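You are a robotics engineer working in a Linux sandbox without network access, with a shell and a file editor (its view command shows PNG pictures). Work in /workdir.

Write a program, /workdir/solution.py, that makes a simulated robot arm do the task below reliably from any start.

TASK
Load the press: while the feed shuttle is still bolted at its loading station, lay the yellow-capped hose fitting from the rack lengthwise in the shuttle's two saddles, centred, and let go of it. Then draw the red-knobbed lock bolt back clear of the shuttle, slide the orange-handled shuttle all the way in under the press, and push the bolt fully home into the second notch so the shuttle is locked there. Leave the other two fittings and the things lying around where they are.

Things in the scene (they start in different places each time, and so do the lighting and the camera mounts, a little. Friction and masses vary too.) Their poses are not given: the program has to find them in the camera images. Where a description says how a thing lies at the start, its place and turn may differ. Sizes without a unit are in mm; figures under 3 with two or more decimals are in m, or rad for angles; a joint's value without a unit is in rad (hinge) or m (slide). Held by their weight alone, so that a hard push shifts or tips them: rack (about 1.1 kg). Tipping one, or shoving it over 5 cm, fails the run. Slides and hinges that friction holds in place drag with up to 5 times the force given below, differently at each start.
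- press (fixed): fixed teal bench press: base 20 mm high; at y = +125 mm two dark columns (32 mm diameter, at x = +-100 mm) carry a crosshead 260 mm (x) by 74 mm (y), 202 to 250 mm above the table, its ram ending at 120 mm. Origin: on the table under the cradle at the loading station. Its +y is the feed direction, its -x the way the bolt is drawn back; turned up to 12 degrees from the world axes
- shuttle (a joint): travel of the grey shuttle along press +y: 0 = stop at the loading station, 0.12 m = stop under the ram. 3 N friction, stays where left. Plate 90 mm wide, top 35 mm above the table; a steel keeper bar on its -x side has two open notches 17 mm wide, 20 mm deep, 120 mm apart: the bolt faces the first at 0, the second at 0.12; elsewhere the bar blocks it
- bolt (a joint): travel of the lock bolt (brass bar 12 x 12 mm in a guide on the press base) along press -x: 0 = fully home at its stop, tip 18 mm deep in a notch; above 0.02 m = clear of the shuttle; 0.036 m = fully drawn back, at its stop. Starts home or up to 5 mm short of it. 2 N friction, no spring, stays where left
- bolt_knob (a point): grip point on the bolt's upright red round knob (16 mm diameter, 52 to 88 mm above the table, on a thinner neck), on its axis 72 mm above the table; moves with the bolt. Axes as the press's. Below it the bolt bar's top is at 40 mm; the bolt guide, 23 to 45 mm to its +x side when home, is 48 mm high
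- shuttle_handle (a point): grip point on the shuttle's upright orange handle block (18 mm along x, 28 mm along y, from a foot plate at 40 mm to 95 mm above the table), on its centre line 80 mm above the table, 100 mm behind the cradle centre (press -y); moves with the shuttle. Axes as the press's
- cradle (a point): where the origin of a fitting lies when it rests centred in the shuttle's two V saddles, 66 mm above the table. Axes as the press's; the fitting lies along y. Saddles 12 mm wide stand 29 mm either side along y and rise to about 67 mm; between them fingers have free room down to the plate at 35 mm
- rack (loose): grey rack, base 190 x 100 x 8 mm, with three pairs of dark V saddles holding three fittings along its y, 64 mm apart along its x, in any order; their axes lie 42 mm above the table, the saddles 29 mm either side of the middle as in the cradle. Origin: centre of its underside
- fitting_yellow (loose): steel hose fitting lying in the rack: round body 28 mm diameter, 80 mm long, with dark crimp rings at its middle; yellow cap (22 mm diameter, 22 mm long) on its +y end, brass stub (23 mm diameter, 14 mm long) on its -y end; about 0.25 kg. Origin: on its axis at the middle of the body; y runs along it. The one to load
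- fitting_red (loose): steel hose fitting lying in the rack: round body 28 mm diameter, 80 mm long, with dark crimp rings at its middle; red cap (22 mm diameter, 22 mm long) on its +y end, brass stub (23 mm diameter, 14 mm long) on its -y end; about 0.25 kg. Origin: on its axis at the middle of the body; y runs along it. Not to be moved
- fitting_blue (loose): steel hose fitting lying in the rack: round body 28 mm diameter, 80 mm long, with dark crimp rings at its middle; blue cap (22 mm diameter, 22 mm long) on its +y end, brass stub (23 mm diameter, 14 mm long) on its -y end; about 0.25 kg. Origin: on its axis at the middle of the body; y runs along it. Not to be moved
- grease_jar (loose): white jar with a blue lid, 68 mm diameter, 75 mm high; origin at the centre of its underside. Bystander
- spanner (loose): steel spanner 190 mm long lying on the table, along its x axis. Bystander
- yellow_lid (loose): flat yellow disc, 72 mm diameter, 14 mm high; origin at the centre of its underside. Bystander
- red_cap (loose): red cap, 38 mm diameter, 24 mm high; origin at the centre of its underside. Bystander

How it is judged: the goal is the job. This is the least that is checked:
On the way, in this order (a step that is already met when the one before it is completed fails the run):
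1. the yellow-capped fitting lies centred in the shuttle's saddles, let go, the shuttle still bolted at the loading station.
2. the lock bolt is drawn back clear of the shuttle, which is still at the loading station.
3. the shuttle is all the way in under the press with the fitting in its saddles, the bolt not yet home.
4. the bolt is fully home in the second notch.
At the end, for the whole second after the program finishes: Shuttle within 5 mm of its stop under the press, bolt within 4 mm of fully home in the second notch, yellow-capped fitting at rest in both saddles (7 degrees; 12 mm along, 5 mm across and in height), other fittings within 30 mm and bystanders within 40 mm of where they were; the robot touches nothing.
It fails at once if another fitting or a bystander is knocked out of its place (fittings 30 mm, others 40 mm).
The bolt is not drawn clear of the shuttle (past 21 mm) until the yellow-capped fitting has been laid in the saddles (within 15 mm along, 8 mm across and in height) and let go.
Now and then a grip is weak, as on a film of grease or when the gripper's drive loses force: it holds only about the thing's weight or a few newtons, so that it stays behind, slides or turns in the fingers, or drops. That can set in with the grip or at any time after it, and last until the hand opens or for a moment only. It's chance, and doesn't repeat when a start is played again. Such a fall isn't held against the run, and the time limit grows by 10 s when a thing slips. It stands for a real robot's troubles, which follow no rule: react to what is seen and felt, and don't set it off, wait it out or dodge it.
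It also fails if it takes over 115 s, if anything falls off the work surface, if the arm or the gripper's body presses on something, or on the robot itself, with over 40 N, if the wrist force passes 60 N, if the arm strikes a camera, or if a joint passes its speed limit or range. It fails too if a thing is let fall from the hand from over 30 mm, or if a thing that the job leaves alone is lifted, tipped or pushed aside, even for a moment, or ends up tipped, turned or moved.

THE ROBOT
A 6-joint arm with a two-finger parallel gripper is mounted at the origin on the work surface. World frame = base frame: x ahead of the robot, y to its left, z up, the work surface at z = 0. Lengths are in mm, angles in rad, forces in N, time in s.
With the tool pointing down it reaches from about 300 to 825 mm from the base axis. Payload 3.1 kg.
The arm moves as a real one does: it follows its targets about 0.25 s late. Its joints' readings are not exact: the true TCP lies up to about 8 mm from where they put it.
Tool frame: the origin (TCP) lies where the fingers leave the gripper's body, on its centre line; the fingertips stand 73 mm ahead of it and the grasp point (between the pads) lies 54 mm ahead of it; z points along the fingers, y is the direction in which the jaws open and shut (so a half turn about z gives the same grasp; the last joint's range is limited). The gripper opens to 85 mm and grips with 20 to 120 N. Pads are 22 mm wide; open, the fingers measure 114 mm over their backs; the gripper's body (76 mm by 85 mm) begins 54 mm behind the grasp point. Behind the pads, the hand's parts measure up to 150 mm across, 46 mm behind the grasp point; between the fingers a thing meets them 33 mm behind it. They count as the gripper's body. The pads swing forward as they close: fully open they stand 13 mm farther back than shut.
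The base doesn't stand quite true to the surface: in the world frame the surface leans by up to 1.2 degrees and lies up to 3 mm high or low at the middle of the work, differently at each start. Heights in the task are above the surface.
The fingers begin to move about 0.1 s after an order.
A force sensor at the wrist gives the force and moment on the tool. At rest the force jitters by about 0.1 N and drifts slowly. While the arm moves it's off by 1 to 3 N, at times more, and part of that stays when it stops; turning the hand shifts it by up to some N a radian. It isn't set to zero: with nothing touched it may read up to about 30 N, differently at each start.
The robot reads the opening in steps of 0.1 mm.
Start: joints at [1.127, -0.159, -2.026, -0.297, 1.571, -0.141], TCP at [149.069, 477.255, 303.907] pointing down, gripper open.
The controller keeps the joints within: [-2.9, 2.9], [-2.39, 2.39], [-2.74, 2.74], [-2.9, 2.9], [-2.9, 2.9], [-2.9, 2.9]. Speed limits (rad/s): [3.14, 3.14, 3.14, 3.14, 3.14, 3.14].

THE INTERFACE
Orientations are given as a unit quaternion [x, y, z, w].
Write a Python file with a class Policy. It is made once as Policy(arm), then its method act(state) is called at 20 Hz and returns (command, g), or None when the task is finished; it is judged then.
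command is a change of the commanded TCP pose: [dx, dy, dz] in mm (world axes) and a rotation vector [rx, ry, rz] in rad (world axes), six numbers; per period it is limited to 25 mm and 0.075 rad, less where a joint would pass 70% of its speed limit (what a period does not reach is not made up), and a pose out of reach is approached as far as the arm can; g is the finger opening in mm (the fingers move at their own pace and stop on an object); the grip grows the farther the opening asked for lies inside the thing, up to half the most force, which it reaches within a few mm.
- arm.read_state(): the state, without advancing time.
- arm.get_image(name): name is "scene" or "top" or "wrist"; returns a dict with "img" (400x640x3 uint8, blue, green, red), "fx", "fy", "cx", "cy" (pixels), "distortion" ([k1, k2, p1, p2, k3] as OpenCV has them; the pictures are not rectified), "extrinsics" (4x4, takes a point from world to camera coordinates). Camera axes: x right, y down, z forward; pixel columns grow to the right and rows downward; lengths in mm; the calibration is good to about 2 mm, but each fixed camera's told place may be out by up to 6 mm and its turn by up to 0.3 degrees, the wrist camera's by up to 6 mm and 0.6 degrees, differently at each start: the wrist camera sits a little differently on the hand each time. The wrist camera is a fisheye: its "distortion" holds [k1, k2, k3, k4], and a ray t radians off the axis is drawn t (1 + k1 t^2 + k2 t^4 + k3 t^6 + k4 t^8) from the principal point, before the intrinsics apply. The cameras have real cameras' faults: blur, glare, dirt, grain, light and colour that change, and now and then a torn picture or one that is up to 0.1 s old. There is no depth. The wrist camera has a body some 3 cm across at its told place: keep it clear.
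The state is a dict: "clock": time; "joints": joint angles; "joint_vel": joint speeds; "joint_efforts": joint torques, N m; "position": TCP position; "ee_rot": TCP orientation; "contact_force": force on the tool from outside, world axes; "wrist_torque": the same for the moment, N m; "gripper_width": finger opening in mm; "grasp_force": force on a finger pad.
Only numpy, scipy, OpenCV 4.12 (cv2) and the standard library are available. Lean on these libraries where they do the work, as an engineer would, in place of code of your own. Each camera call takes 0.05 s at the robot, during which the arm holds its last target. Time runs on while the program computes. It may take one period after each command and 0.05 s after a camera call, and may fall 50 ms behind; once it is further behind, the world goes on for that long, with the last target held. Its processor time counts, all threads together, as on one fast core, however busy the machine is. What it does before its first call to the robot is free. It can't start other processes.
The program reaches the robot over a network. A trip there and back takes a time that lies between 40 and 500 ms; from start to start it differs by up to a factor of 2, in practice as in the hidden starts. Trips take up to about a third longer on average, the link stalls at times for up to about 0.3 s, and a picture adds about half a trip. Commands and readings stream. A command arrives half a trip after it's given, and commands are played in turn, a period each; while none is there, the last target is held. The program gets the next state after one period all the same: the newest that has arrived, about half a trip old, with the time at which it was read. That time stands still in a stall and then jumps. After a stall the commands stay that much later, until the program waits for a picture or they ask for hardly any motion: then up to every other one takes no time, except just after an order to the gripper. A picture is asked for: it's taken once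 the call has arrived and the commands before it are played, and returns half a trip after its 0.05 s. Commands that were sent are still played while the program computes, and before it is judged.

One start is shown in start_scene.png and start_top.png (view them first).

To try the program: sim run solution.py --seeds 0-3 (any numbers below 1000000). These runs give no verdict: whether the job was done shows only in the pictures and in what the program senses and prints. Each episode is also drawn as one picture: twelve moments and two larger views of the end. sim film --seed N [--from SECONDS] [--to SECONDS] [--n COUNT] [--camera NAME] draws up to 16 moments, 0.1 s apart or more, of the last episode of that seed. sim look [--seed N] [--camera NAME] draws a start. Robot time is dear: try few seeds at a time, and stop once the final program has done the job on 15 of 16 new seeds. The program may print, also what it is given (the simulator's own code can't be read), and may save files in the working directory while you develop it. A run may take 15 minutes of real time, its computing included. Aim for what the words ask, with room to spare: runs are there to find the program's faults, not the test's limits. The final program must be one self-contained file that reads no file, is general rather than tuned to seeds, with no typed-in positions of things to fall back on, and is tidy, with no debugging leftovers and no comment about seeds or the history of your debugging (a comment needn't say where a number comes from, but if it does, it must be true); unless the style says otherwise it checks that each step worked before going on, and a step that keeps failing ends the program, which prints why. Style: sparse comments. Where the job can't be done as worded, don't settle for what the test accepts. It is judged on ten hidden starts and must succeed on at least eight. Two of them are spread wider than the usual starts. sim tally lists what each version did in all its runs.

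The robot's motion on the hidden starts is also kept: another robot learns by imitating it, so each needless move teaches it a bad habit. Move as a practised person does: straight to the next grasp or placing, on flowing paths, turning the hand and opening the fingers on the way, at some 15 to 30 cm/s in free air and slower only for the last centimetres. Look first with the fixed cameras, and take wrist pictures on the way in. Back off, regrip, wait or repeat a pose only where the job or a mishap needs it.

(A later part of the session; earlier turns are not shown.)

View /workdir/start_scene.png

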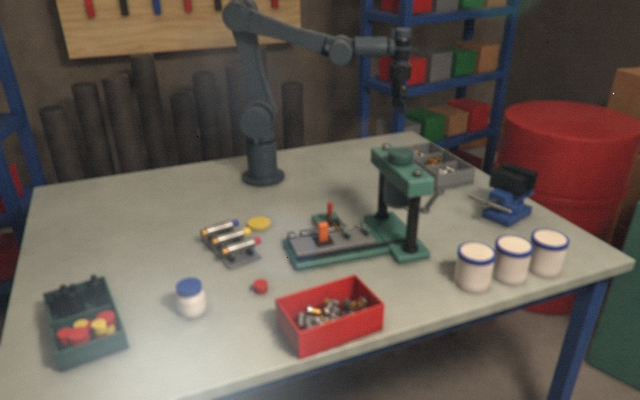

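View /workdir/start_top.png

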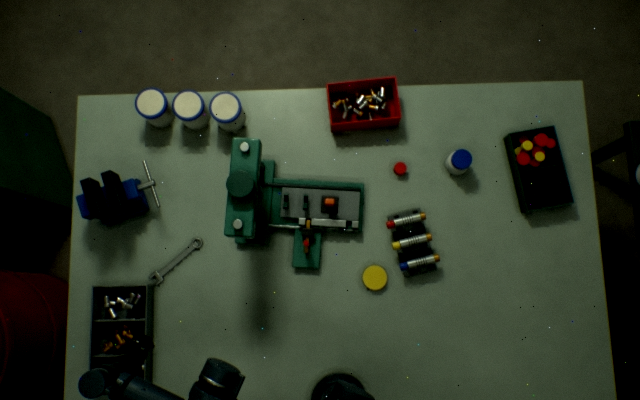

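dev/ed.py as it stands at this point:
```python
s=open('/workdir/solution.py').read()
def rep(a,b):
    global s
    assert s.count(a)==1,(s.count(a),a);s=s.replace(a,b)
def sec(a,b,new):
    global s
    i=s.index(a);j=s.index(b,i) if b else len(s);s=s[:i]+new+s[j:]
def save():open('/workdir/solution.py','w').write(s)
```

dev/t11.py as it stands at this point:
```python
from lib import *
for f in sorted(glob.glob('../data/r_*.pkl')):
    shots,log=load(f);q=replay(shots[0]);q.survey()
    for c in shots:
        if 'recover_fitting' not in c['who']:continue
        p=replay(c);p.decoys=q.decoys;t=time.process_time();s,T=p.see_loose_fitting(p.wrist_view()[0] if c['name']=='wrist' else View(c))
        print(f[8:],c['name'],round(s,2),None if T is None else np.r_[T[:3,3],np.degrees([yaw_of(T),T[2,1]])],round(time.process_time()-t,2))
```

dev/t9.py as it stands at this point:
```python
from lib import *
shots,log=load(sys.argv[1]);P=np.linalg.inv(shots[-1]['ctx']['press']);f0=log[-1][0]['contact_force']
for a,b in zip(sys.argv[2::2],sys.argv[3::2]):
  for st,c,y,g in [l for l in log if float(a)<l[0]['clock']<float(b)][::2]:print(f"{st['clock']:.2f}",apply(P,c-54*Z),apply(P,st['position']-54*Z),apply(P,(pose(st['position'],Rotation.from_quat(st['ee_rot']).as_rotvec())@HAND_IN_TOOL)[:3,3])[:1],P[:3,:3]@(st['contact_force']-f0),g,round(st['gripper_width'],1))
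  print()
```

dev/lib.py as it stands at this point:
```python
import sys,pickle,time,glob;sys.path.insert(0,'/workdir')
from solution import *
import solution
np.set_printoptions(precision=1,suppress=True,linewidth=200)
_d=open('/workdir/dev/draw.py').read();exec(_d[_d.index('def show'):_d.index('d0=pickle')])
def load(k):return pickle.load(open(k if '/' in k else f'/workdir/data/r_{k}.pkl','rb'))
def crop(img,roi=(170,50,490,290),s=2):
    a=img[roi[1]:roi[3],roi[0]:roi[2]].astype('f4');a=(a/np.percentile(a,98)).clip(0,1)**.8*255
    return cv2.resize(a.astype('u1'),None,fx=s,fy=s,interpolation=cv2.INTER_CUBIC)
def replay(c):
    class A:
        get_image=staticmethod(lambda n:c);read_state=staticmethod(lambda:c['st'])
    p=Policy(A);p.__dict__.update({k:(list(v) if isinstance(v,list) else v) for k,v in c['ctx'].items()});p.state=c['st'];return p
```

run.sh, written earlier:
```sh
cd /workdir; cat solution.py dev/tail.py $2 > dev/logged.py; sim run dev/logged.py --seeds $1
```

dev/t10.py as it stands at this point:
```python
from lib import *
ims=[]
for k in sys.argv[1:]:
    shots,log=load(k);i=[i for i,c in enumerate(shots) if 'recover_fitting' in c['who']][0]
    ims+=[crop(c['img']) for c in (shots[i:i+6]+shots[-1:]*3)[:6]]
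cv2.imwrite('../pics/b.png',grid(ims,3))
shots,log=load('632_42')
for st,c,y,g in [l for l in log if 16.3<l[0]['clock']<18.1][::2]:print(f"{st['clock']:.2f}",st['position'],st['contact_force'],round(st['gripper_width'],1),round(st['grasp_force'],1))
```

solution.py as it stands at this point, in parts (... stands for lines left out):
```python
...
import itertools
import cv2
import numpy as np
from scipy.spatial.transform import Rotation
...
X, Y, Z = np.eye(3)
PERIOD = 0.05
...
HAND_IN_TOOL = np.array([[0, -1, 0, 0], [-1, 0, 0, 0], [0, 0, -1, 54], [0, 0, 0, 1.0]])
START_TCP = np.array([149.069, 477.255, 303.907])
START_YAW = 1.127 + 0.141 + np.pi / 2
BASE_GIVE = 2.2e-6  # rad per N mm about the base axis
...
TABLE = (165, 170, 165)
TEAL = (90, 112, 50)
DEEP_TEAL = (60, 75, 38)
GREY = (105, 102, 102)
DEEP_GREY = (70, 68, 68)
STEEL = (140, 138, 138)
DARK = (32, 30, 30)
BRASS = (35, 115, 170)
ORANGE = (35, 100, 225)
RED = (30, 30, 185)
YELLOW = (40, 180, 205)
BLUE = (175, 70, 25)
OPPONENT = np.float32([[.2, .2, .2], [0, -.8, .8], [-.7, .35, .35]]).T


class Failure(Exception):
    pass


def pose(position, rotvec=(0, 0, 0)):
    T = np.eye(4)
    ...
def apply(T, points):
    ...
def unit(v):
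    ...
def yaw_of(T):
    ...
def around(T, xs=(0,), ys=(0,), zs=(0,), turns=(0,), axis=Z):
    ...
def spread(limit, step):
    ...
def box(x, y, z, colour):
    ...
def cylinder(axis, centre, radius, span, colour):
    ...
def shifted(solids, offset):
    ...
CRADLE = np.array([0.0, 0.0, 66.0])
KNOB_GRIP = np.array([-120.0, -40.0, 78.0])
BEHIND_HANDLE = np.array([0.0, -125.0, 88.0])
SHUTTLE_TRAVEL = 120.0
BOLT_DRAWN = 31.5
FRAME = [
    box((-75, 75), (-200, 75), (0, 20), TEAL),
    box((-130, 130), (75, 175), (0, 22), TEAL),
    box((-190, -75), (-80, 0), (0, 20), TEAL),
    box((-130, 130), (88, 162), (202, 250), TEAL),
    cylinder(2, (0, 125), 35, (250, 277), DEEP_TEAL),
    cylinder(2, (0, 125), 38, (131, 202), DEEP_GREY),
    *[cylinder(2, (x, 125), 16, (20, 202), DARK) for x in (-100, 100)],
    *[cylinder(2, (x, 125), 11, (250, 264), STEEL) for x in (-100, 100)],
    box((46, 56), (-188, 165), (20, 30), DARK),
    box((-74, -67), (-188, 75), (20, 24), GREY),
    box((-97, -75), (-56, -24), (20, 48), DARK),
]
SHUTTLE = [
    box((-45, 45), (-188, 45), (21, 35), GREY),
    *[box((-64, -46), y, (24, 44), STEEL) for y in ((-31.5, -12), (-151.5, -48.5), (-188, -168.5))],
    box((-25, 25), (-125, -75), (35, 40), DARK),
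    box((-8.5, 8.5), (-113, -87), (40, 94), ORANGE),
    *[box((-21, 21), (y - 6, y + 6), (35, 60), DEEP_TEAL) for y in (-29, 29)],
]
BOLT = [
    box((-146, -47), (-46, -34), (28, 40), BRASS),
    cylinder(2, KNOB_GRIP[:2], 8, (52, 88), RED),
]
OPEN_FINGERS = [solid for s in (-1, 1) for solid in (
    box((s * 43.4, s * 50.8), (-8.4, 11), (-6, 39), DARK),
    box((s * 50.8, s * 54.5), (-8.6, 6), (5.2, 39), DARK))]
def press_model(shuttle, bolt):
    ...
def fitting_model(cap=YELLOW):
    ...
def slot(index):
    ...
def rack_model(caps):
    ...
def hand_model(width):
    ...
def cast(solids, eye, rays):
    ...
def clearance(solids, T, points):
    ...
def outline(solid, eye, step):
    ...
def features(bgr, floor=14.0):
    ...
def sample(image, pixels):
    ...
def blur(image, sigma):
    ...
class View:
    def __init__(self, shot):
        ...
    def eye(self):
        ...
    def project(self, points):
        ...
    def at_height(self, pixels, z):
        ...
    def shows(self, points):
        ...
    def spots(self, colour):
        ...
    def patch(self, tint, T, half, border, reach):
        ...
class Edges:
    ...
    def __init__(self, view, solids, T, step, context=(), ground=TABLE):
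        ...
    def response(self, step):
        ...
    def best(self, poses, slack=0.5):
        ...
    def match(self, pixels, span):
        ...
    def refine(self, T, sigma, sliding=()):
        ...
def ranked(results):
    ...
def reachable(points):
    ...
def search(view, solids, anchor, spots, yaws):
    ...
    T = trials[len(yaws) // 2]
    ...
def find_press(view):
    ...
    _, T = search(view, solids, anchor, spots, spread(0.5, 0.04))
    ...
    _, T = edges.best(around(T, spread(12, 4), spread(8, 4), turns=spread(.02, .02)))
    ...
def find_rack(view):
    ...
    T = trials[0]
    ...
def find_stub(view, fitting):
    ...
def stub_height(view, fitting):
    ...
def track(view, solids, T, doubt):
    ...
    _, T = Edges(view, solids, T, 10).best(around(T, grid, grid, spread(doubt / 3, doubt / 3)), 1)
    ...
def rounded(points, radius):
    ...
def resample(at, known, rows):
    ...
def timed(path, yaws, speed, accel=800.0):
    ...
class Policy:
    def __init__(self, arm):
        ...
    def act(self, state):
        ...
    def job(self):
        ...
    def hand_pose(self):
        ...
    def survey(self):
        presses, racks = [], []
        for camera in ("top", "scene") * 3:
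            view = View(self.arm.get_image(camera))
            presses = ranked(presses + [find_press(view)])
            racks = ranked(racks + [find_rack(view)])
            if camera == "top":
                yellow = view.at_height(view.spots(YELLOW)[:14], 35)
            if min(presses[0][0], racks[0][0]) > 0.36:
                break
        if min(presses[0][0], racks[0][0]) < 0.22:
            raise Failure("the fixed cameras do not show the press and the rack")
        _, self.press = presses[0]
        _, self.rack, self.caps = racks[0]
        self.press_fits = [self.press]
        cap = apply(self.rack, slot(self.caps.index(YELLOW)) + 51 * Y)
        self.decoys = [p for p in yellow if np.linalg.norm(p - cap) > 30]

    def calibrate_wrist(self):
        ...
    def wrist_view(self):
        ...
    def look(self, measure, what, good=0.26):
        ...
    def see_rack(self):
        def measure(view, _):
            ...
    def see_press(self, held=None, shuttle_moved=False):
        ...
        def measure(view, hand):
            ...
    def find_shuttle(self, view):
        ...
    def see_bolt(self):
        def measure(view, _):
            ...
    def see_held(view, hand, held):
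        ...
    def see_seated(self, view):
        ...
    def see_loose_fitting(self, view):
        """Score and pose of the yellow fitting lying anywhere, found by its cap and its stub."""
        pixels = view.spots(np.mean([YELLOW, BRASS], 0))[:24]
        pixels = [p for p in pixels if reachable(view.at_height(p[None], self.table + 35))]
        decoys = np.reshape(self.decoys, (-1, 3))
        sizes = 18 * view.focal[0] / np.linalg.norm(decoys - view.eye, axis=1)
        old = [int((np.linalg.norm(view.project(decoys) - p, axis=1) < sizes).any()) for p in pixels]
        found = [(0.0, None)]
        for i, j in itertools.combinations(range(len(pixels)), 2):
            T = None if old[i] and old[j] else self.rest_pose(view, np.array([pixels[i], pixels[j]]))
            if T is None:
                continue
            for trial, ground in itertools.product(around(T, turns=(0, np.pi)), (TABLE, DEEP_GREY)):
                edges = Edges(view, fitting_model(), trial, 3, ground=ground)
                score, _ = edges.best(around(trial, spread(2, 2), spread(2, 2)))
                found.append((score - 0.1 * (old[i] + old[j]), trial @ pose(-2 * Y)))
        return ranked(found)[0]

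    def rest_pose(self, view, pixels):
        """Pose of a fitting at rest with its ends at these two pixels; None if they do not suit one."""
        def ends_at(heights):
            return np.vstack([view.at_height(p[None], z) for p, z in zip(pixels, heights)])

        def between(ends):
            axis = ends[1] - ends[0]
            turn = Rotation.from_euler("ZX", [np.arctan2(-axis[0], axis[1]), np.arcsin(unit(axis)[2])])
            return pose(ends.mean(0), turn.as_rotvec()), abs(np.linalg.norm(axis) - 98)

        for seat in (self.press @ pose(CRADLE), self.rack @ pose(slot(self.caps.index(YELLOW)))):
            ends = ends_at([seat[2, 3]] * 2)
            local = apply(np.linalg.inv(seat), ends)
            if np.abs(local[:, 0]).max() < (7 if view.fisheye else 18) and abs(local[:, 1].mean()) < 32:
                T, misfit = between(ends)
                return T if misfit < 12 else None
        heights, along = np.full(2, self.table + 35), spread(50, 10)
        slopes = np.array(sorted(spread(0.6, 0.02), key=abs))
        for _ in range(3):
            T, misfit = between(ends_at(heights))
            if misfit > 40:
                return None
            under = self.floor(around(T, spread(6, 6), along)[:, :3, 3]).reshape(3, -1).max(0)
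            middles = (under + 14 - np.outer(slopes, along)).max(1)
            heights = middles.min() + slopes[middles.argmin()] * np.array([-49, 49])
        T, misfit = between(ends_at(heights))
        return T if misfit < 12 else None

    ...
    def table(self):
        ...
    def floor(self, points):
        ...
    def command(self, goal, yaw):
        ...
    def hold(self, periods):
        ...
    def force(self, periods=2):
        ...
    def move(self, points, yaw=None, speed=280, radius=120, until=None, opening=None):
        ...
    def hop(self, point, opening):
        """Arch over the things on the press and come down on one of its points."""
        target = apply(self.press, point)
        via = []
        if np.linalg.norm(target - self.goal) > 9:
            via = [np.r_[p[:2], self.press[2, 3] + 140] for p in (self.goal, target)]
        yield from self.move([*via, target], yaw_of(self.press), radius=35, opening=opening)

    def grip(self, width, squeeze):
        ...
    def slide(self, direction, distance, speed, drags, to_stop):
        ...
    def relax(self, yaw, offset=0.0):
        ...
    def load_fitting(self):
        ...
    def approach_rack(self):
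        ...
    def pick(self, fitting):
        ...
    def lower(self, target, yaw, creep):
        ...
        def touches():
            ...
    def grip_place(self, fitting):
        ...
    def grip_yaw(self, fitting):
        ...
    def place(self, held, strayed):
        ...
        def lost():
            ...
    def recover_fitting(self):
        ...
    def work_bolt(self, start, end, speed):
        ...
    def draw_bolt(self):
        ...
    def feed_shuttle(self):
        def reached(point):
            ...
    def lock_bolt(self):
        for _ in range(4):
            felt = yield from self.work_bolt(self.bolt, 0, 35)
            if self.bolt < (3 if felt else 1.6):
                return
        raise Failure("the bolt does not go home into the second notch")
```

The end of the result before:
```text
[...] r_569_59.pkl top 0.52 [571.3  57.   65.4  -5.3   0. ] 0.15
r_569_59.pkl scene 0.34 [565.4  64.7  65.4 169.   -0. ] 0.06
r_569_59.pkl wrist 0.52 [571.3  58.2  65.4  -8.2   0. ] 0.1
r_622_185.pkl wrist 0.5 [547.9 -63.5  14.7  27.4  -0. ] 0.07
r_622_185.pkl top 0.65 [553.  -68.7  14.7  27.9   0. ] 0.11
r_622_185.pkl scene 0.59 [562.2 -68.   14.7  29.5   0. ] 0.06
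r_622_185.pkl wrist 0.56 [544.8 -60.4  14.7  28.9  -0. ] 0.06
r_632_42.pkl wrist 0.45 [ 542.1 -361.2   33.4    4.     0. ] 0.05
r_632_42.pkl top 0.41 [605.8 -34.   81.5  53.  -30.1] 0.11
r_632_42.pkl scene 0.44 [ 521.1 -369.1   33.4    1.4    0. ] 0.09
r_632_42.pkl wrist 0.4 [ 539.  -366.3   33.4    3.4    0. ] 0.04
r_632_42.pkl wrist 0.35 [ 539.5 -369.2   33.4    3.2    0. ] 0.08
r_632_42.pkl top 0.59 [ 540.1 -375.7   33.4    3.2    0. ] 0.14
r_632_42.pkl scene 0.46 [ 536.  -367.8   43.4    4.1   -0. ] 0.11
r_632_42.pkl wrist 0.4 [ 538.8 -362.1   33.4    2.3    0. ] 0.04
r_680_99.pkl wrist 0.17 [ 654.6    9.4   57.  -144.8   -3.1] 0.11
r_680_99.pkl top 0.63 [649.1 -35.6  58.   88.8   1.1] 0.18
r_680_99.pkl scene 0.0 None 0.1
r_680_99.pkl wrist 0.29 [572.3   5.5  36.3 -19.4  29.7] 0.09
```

```bash
cd /workdir/dev; python3 - <<'E'
from ed import *
rep('BLUE = (175, 70, 25)\n','BLUE = (175, 70, 25)\nCAP_OR_STUB = np.mean([YELLOW, BRASS], 0)\n')
rep('view.spots(np.mean([YELLOW, BRASS], 0))','view.spots(CAP_OR_STUB)')
rep('view.spots(YELLOW)[:14]','view.spots(CAP_OR_STUB)[:24]')
rep('''np.linalg.norm(p - cap) > 30]
''','''np.linalg.norm(p - cap) > 30]
''')
rep('''        decoys = np.reshape(self.decoys, (-1, 3))
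''','''        handle_and_bolt = [(0, -100, 85), (0, -100, 55), *((x, -40, 36) for x in (-60, -105, -138))]
        decoys = np.vstack([*self.decoys, apply(self.press, handle_and_bolt)])
''')
sec('            for trial, ground in','        return ranked(found)[0]','''            # The stub is the redder end.
            lean = np.clip(0.4 * (redness[i] - redness[j]), -0.06, 0.06)
            for (turn, bonus), ground in itertools.product(((0, lean), (np.pi, -lean)), (TABLE, DEEP_GREY)):
                trial = T @ pose(0 * Z, turn * Z) @ pose(-2 * Y)
                edges = Edges(view, fitting_model(), trial, 3, ground=ground)
                score, trial = edges.best(around(trial, spread(1, 1), spread(6, 1.5)))
                found.append((score + bonus - 0.12 * (old[i] + old[j]), trial))
''')
rep('''        found = [(0.0, None)]
''','''        redness = [np.arctan2(*view.features[int(row), int(col), 1:]) for col, row in pixels]
        found = [(0.0, None)]
''')
save()
E
OMP_NUM_THREADS=1 python3 t11.py
cat > inject.py <<'E'

_B2=Policy
class Policy(_B2):
    n=0;m=0
    def act(s,st):
        r=super().act(st)
        if r is None or s.press is None:return r
        k=round(s.press_fits[0][1,3]);g=apply(np.linalg.inv(s.press),s.goal)
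        mode=min({185:'table',98:'press'}.items(),key=lambda a:abs(a[0]-k))[1]
        go=s.opening==18 and st['grasp_force']>20 and dict(table=g[1]>-215,press=g[1]>-95)[mode]
        if go or s.n:s.n+=1
        if 0<s.n<6:return r[0],34
        if s.m or (s.opening==10 and g[0]<-130):s.m+=1
        if s.m==2 and s.opening==10:
            s.m=1;return r[0],min(16+2*(-128-g[0]),80)
        return r
E
cd ..; bash dev/run.sh 8-9 dev/inject.py | cut -c1-150
```

```text
r_569_59.pkl wrist 0.65 [570.3  54.8  65.4  -7.9   0. ] 0.06
r_569_59.pkl top 0.57 [570.   54.1  65.4  -5.3   0. ] 0.07
r_569_59.pkl scene 0.38 [564.1  57.8  65.4 -11.    0. ] 0.04
r_569_59.pkl wrist 0.65 [570.8  55.3  65.4  -8.2   0. ] 0.07
r_622_185.pkl wrist 0.57 [547.4 -60.3  14.7  27.4  -0. ] 0.04
r_622_185.pkl top 0.69 [551.4 -67.9  14.7  27.9   0. ] 0.1
r_622_185.pkl scene 0.68 [564.4 -71.9  14.7  29.5   0. ] 0.06
r_622_185.pkl wrist 0.64 [547.1 -62.5  14.7  28.9  -0. ] 0.05
r_632_42.pkl wrist 0.49 [ 543.1 -361.1   33.4    4.     0. ] 0.06
r_632_42.pkl top 0.35 [149.8 632.4   9.4 144.4   0. ] 0.06
r_632_42.pkl scene 0.48 [ 520.1 -369.1   33.4    1.4    0. ] 0.1
r_632_42.pkl wrist 0.48 [ 539.2 -369.3   33.4    3.4    0. ] 0.04
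r_632_42.pkl wrist 0.36 [ 539.3 -366.2   33.4    3.2    0. ] 0.06
r_632_42.pkl top 0.63 [ 541.  -374.2   33.4    3.2    0. ] 0.08
r_632_42.pkl scene 0.49 [ 535.  -367.9   43.4    4.1   -0. ] 0.1
r_632_42.pkl wrist 0.5 [ 539.  -366.6   33.4    2.3    0. ] 0.05
r_680_99.pkl wrist 0.22 [ 652.8   11.9   57.1 -144.8   -3.1] 0.06
r_680_99.pkl top 0.69 [646.1 -34.6  58.1  88.8   1.1] 0.12
r_680_99.pkl scene 0.0 None 0.06
r_680_99.pkl wrist 0.23 [572.9  10.3  39.2 160.6 -29.7] 0.06
seed 8: stopped at 30.79 s: the force at the wrist passed 60 N (30.79 s, 0.73 s of it while the program computed)
  peaks (forces smoothed over 0.04 s; joint_speed as a share of its limit): {'wrist_N': 61.95, 'joint_speed': 0.34}
  printed:
      5.5 F[-4.1 -0.8  0.1] the rack 0.44 [ 543.3 -254.2    1.3   -0.1   -0.    -3.1] 0.0
      6.3 F[2.9 2.4 1. ] lower False 0 [-0.5 -1.9 34. ]
      7.1 F[1.3 2.8 0.2] grip True 26.3 58.9
      7.6 F[1.3 2.8 0.2] held [  0.    1.5 -16.5]
      9.6 F[-3.4  1.3  5.6] RECOVER [604.6 133.5 142.1]
     10.6 F[ 2.5  2.4 -1. ] loose 0.55 [527.1 -74.4  15.2  -0.   -0.   33.2]
     12.6 F[ 0.9 10.2 -1. ] loose 0.64 [519.8 -81.8  15.2  -0.   -0.   34.7]
     12.6 F[ 0.9 10.2 -1. ] found [519.8 -81.8  15.2  -0.   -0.   34.7]
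     15.3 F[0.7 3.3 0.3] lower False 6 [0.  0.1 2. ]
     16.2 F[ 1.  -3.5 -1.6] grip True 25.8 59.7
     16.7 F[ 1.  -3.5 -1.6] held [  0.  -1. -18.]
     19.4 F[-0.7  2.3  5.1] the press 0.49 [615.8 193.7  -1.7  -0.3  -0.2   6.8] 0.0
     19.4 F[-0.7  2.3  5.1] held [  0.  -1. -18.]
     24.1 F[3.8 2.  1.1] lower True 21.0 [ 0.9 -0.1  8.1]
     24.9 F[-3.3  0.9 11.1] the press 0.47 [616.7 193.3  -1.5   0.   -0.2   6.9] 0.0
     24.9 F[-3.3  0.9 11.1] seated [ 0. -0. 66.]
     27.4 F[-4.1  0.6 12.3] grip True 14.4 58.7
     28.2 F[9.  3.4 9. ] slide False 28.5 [-126.1  -40.    78.9] 18.0 2.6
     28.9 F[6.7 2.7 5.6] the bolt's knob 0.99 11.0 
seed 9: ran (26.05 s, 0.85 s of it while the program computed)
  peaks (forces smoothed over 0.04 s; joint_speed as a share of its limit): {'wrist_N': 5.78, 'joint_speed': 0.46}
  printed:
      5.2 F[-2.  -0.   2.8] the rack 0.29 [ 552.9 -259.7   -3.7   -0.     0.    15.2] 0.0
      6.1 F[-1.1  0.1  1. ] lower False 0 [ 1.3 -0.8 32.9]
      6.9 F[-2.4  1.   4.6] grip True 26.4 58.7
      7.3 F[-2.4  1.   4.6] held [-0.5  0.5 -4.5]
      9.4 F[-1.4  1.1  5.6] RECOVER [680.6  98.9 105. ]
     10.7 F[-2.7 11.2 -0.1] loose 0.0 None
     10.7 F[-2.7 11.2 -0.1] loose 0.73 [648.4 -65.4  56.8   5.9   6.7  96.5]
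     10.7 F[-2.7 11.2 -0.1] loose 0.34 [829.2 -57.3  12.2  -0.   -0.  173.5]
     13.9 F[-2.6 -1.8  0.4] loose 0.0 None
     13.9 F[-2.6 -1.8  0.4] loose 0.0 None
     13.9 F[-2.6 -1.8  0.4] loose 0.3 [545.4  -3.2  36.2  -9.1 -27.5 140.9]
     16.8 F[-2.2 -1.4  0.7] loose 0.46 [643.5 -62.7  58.   -0.   -0.   95.9]
     19.0 F[-3.1 -0.3 -0.3] loose 0.0 None
     19.0 F[-3.1 -0.3 -0.3] loose 0.0 None
     19.0 F[-3.1 -0.3 -0.3] loose 0.0 None
     21.9 F[-0.2 -2.5 -1. ] loose 0.38 [644.1 -61.7  58.   -0.   -0.   96.7]
     21.9 F[-0.2 -2.5 -1. ] loose 0.0 None
     21.9 F[-0.2 -2.5 -1. ] loose 0.27 [545.4  -3.2  36.2  -9.1 -27.5 140.9]
    Stopped: the fitting got away and is not to be seen
     24.5 F[-2.5 -0.5 -1. ] end data/r_680_99.pkl
seed 8 drawn, picture: /workdir/pics/film_34_8.png
seed 9 drawn, picture: /workdir/pics/film_34_9.png
2 run
```

```bash
cd /workdir/dev; python3 t9.py 622_185 28.8 31; cat > t10.py <<'E'
from lib import *
shots,log=load('680_99');ims=[]
for c in shots:
    if 'recover_fitting' in c['who'] and c['name']=='wrist':
        v=replay(c).wrist_view()[0];a=crop(c['img'])
        for p in v.spots(CAP_OR_STUB)[:24]:cv2.circle(a,tuple(((p-(170,50))*2).astype(int).tolist()),3,(255,0,255),-1)
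        ims.append(a)
cv2.imwrite('../pics/b.png',grid(ims,3))
E
python3 t10.py; cd ..; sim film --seed 8 --from 28.8 --to 30.8 --n 8 --camera wrist
```

View /workdir/pics/b.png

```text
28.98 [-151.7  -38.9   84.5] [-148.9  -39.3   82.8] [-148.4] [ 17.1   1.8 -37.1] 40 40.1
29.07 [-151.7  -38.9   97.4] [-149.1  -39.3   82.8] [-148.5] [ 17.2   1.8 -37.5] 40 40.1
29.16 [-151.5  -39.   117.4] [-149.1  -39.3   82.8] [-148.6] [ 17.1   1.8 -37.3] 40 40.1
29.27 [-148.8  -39.2  133.1] [-149.2  -39.3   82.9] [-148.7] [ 17.3   1.9 -38.5] 40 40.1
29.37 [-143.2  -39.5  139.8] [-149.8  -39.4   83.2] [-149.4] [ 17.2   2.1 -46.8] 40 40.1
29.48 [-136.2  -39.9  137.5] [-151.9  -39.6   85.8] [-151.9] [ 17.3   1.9 -49.2] 40 40.1
29.57 [-132.1  -40.1  126.4] [-154.1  -40.5   93. ] [-154.5] [ 16.7   2.2 -49.9] 40 40.1
29.68 [-131.   -40.1  108.2] [-152.7  -41.   107.6] [-152.9] [  8.2   0.6 -41.5] 40 40.0
29.78 [-131.   -40.1   95. ] [-149.6  -40.9  121.5] [-149.7] [  8.1   0.8 -40.1] 40 40.0
29.88 [-131.   -40.    86.9] [-145.5  -40.8  128.6] [-145.5] [  8.8   0.2 -40.5] 40 40.0
29.98 [-131.  -40.   82.] [-139.7  -40.5  132.8] [-139.5] [  8.6   0.8 -38.6] 40 40.0
30.07 [-131.  -40.   79.] [-136.7  -40.2  125.7] [-136.8] [  8.7   1.6 -40.2] 40 40.0
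30.16 [-131.  -40.   78.] [-133.4  -40.1  116.3] [-133.4] [  8.2   1.3 -40.8] 37 40.0
30.26 [-131.  -40.   78.] [-130.   -40.1  107.2] [-129.8] [  8.1   0.4 -41.2] 31 40.0
30.38 [-131.  -40.   78.] [-125.5  -39.7  103.3] [-124.2] [-3.4  0.8 -2.4] 25 40.1
30.47 [-131.  -40.   78.] [-121.6  -39.1  103.4] [-119.2] [-1.2 -0.4  4.1] 19 40.1

picture: /workdir/pics/part_0_8.png
```

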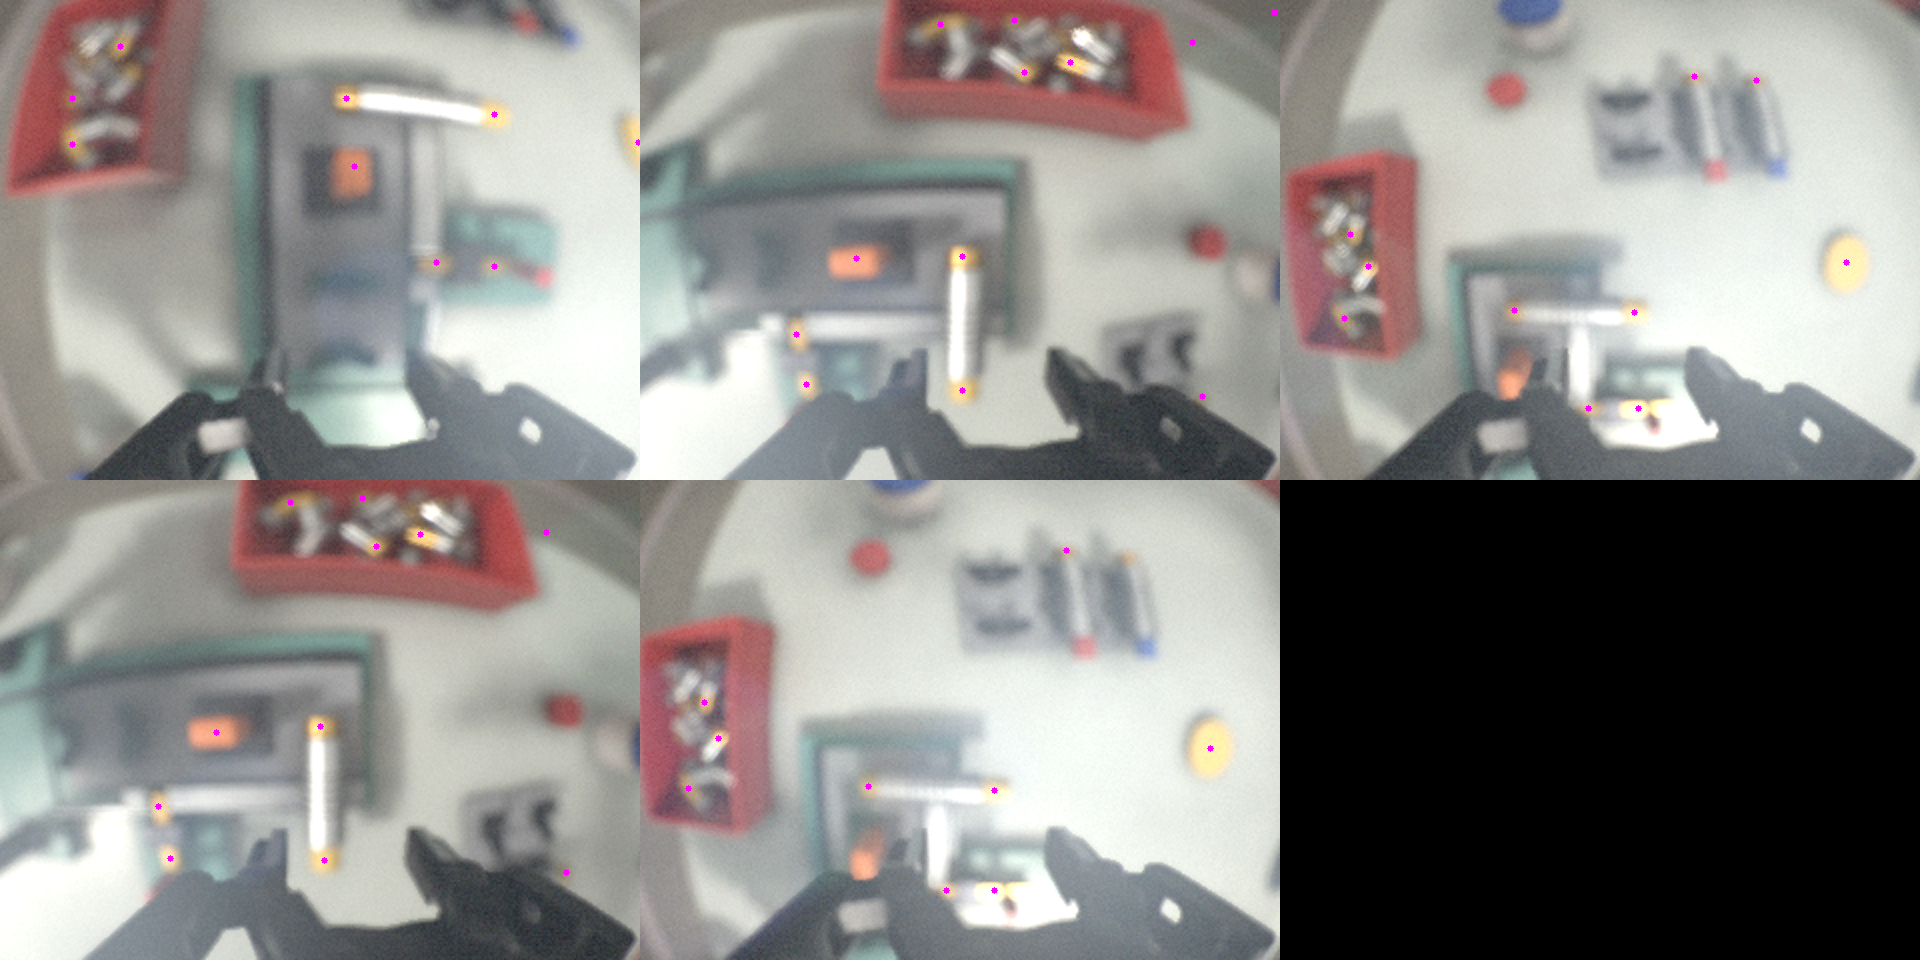

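```bash
cd /workdir/dev; python3 - <<'E'
from ed import *
rep('''        slopes = np.array(sorted(spread(0.6, 0.02), key=abs))
''','')
rep('heights, along = np.full(2, self.table + 35), spread(50, 10)','heights, along, slopes = np.full(2, self.table + 45), spread(50, 5), spread(0.6, 0.02)')
rep('''            heights = middles.min() + slopes[middles.argmin()] * np.array([-49, 49])
''','''            # Lowest centre of mass, but level where it may be balanced on an edge.
            rest = (middles + 12 * np.abs(slopes)).argmin()
            heights = middles[rest] + slopes[rest] * np.array([-49, 49])
''')
rep('''        """Arch over the things on the press and come down on one of its points."""''','''        """Go to a point of the press, arching over the things on it unless the hand is there already."""''')
rep('self.goal) > 9:','self.goal) > 45:')
rep('self.work_bolt(self.bolt, 0, 35)','self.work_bolt(np.clip(self.bolt, 1.5, 34), 0, 35)')
save()
E
OMP_NUM_THREADS=1 python3 t11.py | grep -v -e 569 -e 632; cd ..; bash dev/run.sh 8-9 dev/inject.py | cut -c1-150
```

```text
r_622_185.pkl wrist 0.55 [527.1 -74.4  15.2  33.2  -0. ] 0.04
r_622_185.pkl wrist 0.64 [519.8 -81.8  15.2  34.7  -0. ] 0.05
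r_680_99.pkl wrist 0.0 None 0.05
r_680_99.pkl top 0.75 [651.3 -65.8  49.   97.4   0. ] 0.07
r_680_99.pkl scene 0.34 [829.2 -57.3  12.2 173.5  -0. ] 0.07
r_680_99.pkl wrist 0.54 [646.  -60.6  58.   97.4   0. ] 0.05
r_680_99.pkl top 0.0 None 0.04
r_680_99.pkl scene 0.35 [536.8  -2.4  30.8 152.7 -17.3] 0.05
r_680_99.pkl wrist 0.46 [643.5 -62.7  58.   95.9  -0. ] 0.07
r_680_99.pkl wrist 0.54 [645.7 -59.8  58.   97.3   0. ] 0.05
r_680_99.pkl top 0.0 None 0.04
r_680_99.pkl scene 0.0 None 0.06
r_680_99.pkl wrist 0.38 [644.1 -61.7  58.   96.7  -0. ] 0.09
r_680_99.pkl top 0.0 None 0.07
r_680_99.pkl scene 0.32 [536.8  -2.4  30.8 152.7 -17.3] 0.09
seed 8: ran (47.34 s, 2.1 s of it while the program computed)
  peaks (forces smoothed over 0.04 s; joint_speed as a share of its limit): {'wrist_N': 30.88, 'joint_speed': 0.52}
  printed:
      6.9 F[-4.2 -4.9  2.1] the rack 0.44 [ 543.3 -253.6    0.2   -0.2    0.1   -2.9] 0.0
      7.7 F[0.8 2.6 0.2] lower False 0 [-0.5 -1.7 32.1]
      8.5 F[-2.8  1.8  2.9] grip True 26.3 58.8
      9.0 F[-2.8  1.8  2.9] held [ -0.5   1.5 -16. ]
     11.0 F[-3.3  2.4  6. ] RECOVER [608.9 146.6 141.5]
     12.2 F[-0.6 13.3 -0.2] loose 0.54 [ 536.  -113.3   14.6   -0.    -0.    92.7]
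     14.7 F[0.3 4.6 0.5] loose 0.63 [ 537.5 -137.1   14.6   -0.    -0.    91.6]
     14.7 F[0.3 4.6 0.5] found [ 537.5 -137.1   14.6   -0.    -0.    91.6]
     17.5 F[-0.3  2.   1.5] lower False 6 [0.  0.1 1.9]
     18.4 F[-0.8  1.2  5.3] grip True 25.8 60.2
     18.9 F[-0.8  1.2  5.3] held [  0.   0. -17.]
     21.7 F[-2.2  3.4 -4.6] the press 0.5 [616.2 193.6  -1.1  -0.3  -0.2   6.9] 0.0
     21.7 F[-2.2  3.4 -4.6] held [  0.   -0.5 -17.5]
     26.7 F[ 0.5  2.4 -3.7] lower True 21.0 [ 0.7 -0.1  6.8]
     27.6 F[-6.9  0.3 12.3] the press 0.46 [616.7 193.4  -1.4  -0.1  -0.2   6.9] 0.0
     27.6 F[-6.9  0.3 12.3] seated [-0.   0.5 66. ]
     30.0 F[-8.1 -0.1 13.4] grip True 14.4 59.2
     30.7 F[9.8 3.5 4.3] slide False 28.5 [-128.2  -40.    78.2] 22.8 0.7
     31.4 F[3.1 2.1 1. ] the bolt's knob 0.99 10.0 
     32.7 F[-9.1  0.4  7.8] grip True 14.5 59.1
     33.5 F[10.3  3.1 -4.1] slide False 21.5 [-140.5  -39.5   78.3] 14.4 58.8
     34.1 F[ 9.5  4.6 -0.1] the bolt's knob 0.99 28.5 
     38.1 F[-4.  -8.2  3.7] slide True 128.0 [ 0.4 -4.9 88.9] 3.0 5.3
     38.9 F[ -4.5 -14.2   4.7] the press 0.48 [616.9 194.6  -1.    0.1  -0.1   7.3] 117.8
     41.5 F[ -4.4 -14.1   4.5] grip True 14.4 59.0
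     44.4 F[-12.   -1.2  16.6] slide True 28.5 [-119.5  -39.9   78.5] 14.4 60.1
     45.0 F[-15.9  -2.4  19.6] the bolt's knob 0.99 -0.5 
     45.8 F[-17.2  -2.7  20.8] end data/r_622_185.pkl
seed 9: ran (44.88 s, 1.08 s of it while the program computed)
  peaks (forces smoothed over 0.04 s; joint_speed as a share of its limit): {'wrist_N': 24.03, 'joint_speed': 0.48}
  printed:
      5.5 F[-2.5 -1.4 -2.3] the rack 0.29 [ 552.9 -259.5   -4.    -0.     0.    15.4] 0.0
      6.3 F[-1.2  0.1  0.2] lower False 0 [ 1.4 -1.  34.2]
      7.2 F[-1.7  0.4  2.5] grip True 26.4 58.7
      7.6 F[-1.7  0.4  2.5] held [ -1.   0. -11.]
      9.7 F[-1.   1.1  5.5] RECOVER [680.6  98.9 105. ]
     11.0 F[-0.1 -2.1  2.4] loose 0.0 None
     11.0 F[-0.1 -2.1  2.4] loose 0.76 [645.4 -65.1  49.    0.    0.   98.9]
     11.0 F[-0.1 -2.1  2.4] loose 0.42 [ 662.6  -11.    55.2   -0.6    4.5 -165.2]
     14.3 F[-2.7 -2.2  1.2] loose 0.53 [641.  -60.8  58.    0.    0.   97.4]
     14.3 F[-2.7 -2.2  1.2] found [641.  -60.8  58.    0.    0.   97.4]
     16.7 F[-0.3 -0.9  2.5] lower False 6 [0.  0.  1.8]
     17.6 F[-0.3 -3.3  1.8] grip True 25.6 59.5
     18.0 F[-0.3 -3.3  1.8] held [  2.    2.5 -18. ]
     20.4 F[ 1.1 -4.   3.8] the press 0.37 [672.9  99.6  -3.8  -0.3   0.3   6.5] 0.0
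     20.4 F[ 1.1 -4.   3.8] held [  3.    2.  -14.5]
     24.0 F[-2.5 -0.3  2.1] lower True 21.0 [ 0.5 -0.1 11.9]
     24.9 F[-11.5  -0.7  11.6] the press 0.33 [672.8  99.   -2.1  -0.3   0.2   6.3] 0.0
     24.9 F[-11.5  -0.7  11.6] seated [ 0.  1. 66.]
     27.3 F[-12.9  -0.3  12.6] grip True 14.4 58.9
     28.0 F[ 2.8 -0.2  9.1] slide False 28.5 [-129.3  -40.2   76.4] 24.0 0.8
     28.6 F[-1.2 -0.7 -0.6] the bolt's knob 0.99 10.5 
     29.9 F[-4.8  0.4  5.6] grip True 14.4 59.3
     30.8 F[-4.8  0.6  5.2] slide False 21.0 [-142.9  -40.4   78.2] 14.4 59.1
     31.4 F[ 3.4 -0.7  5.3] the bolt's knob 0.98 30.5 
     35.4 F[ -6.8 -14.8  11.6] slide True 128.0 [ 2.7 -2.  89.2] 3.0 8.7
     36.1 F[  2.9 -20.8   6. ] the press 0.35 [671.9 101.5  -3.6  -0.2   0.4   7. ] 122.2
     38.8 F[  3.  -20.9   6.1] grip True 14.4 59.1
     42.0 F[-9.2 -0.6 12.7] slide True 30.5 [-118.9  -39.9   78.5] 14.5 60.4
     42.6 F[-13.5  -0.9  15.8] the bolt's knob 0.98 -1.0 
     43.3 F[-14.6  -1.1  16.4] end data/r_680_99.pkl
seed 8 drawn, picture: /workdir/pics/film_36_8.png
seed 9 drawn, picture: /workdir/pics/film_36_9.png
2 run
```

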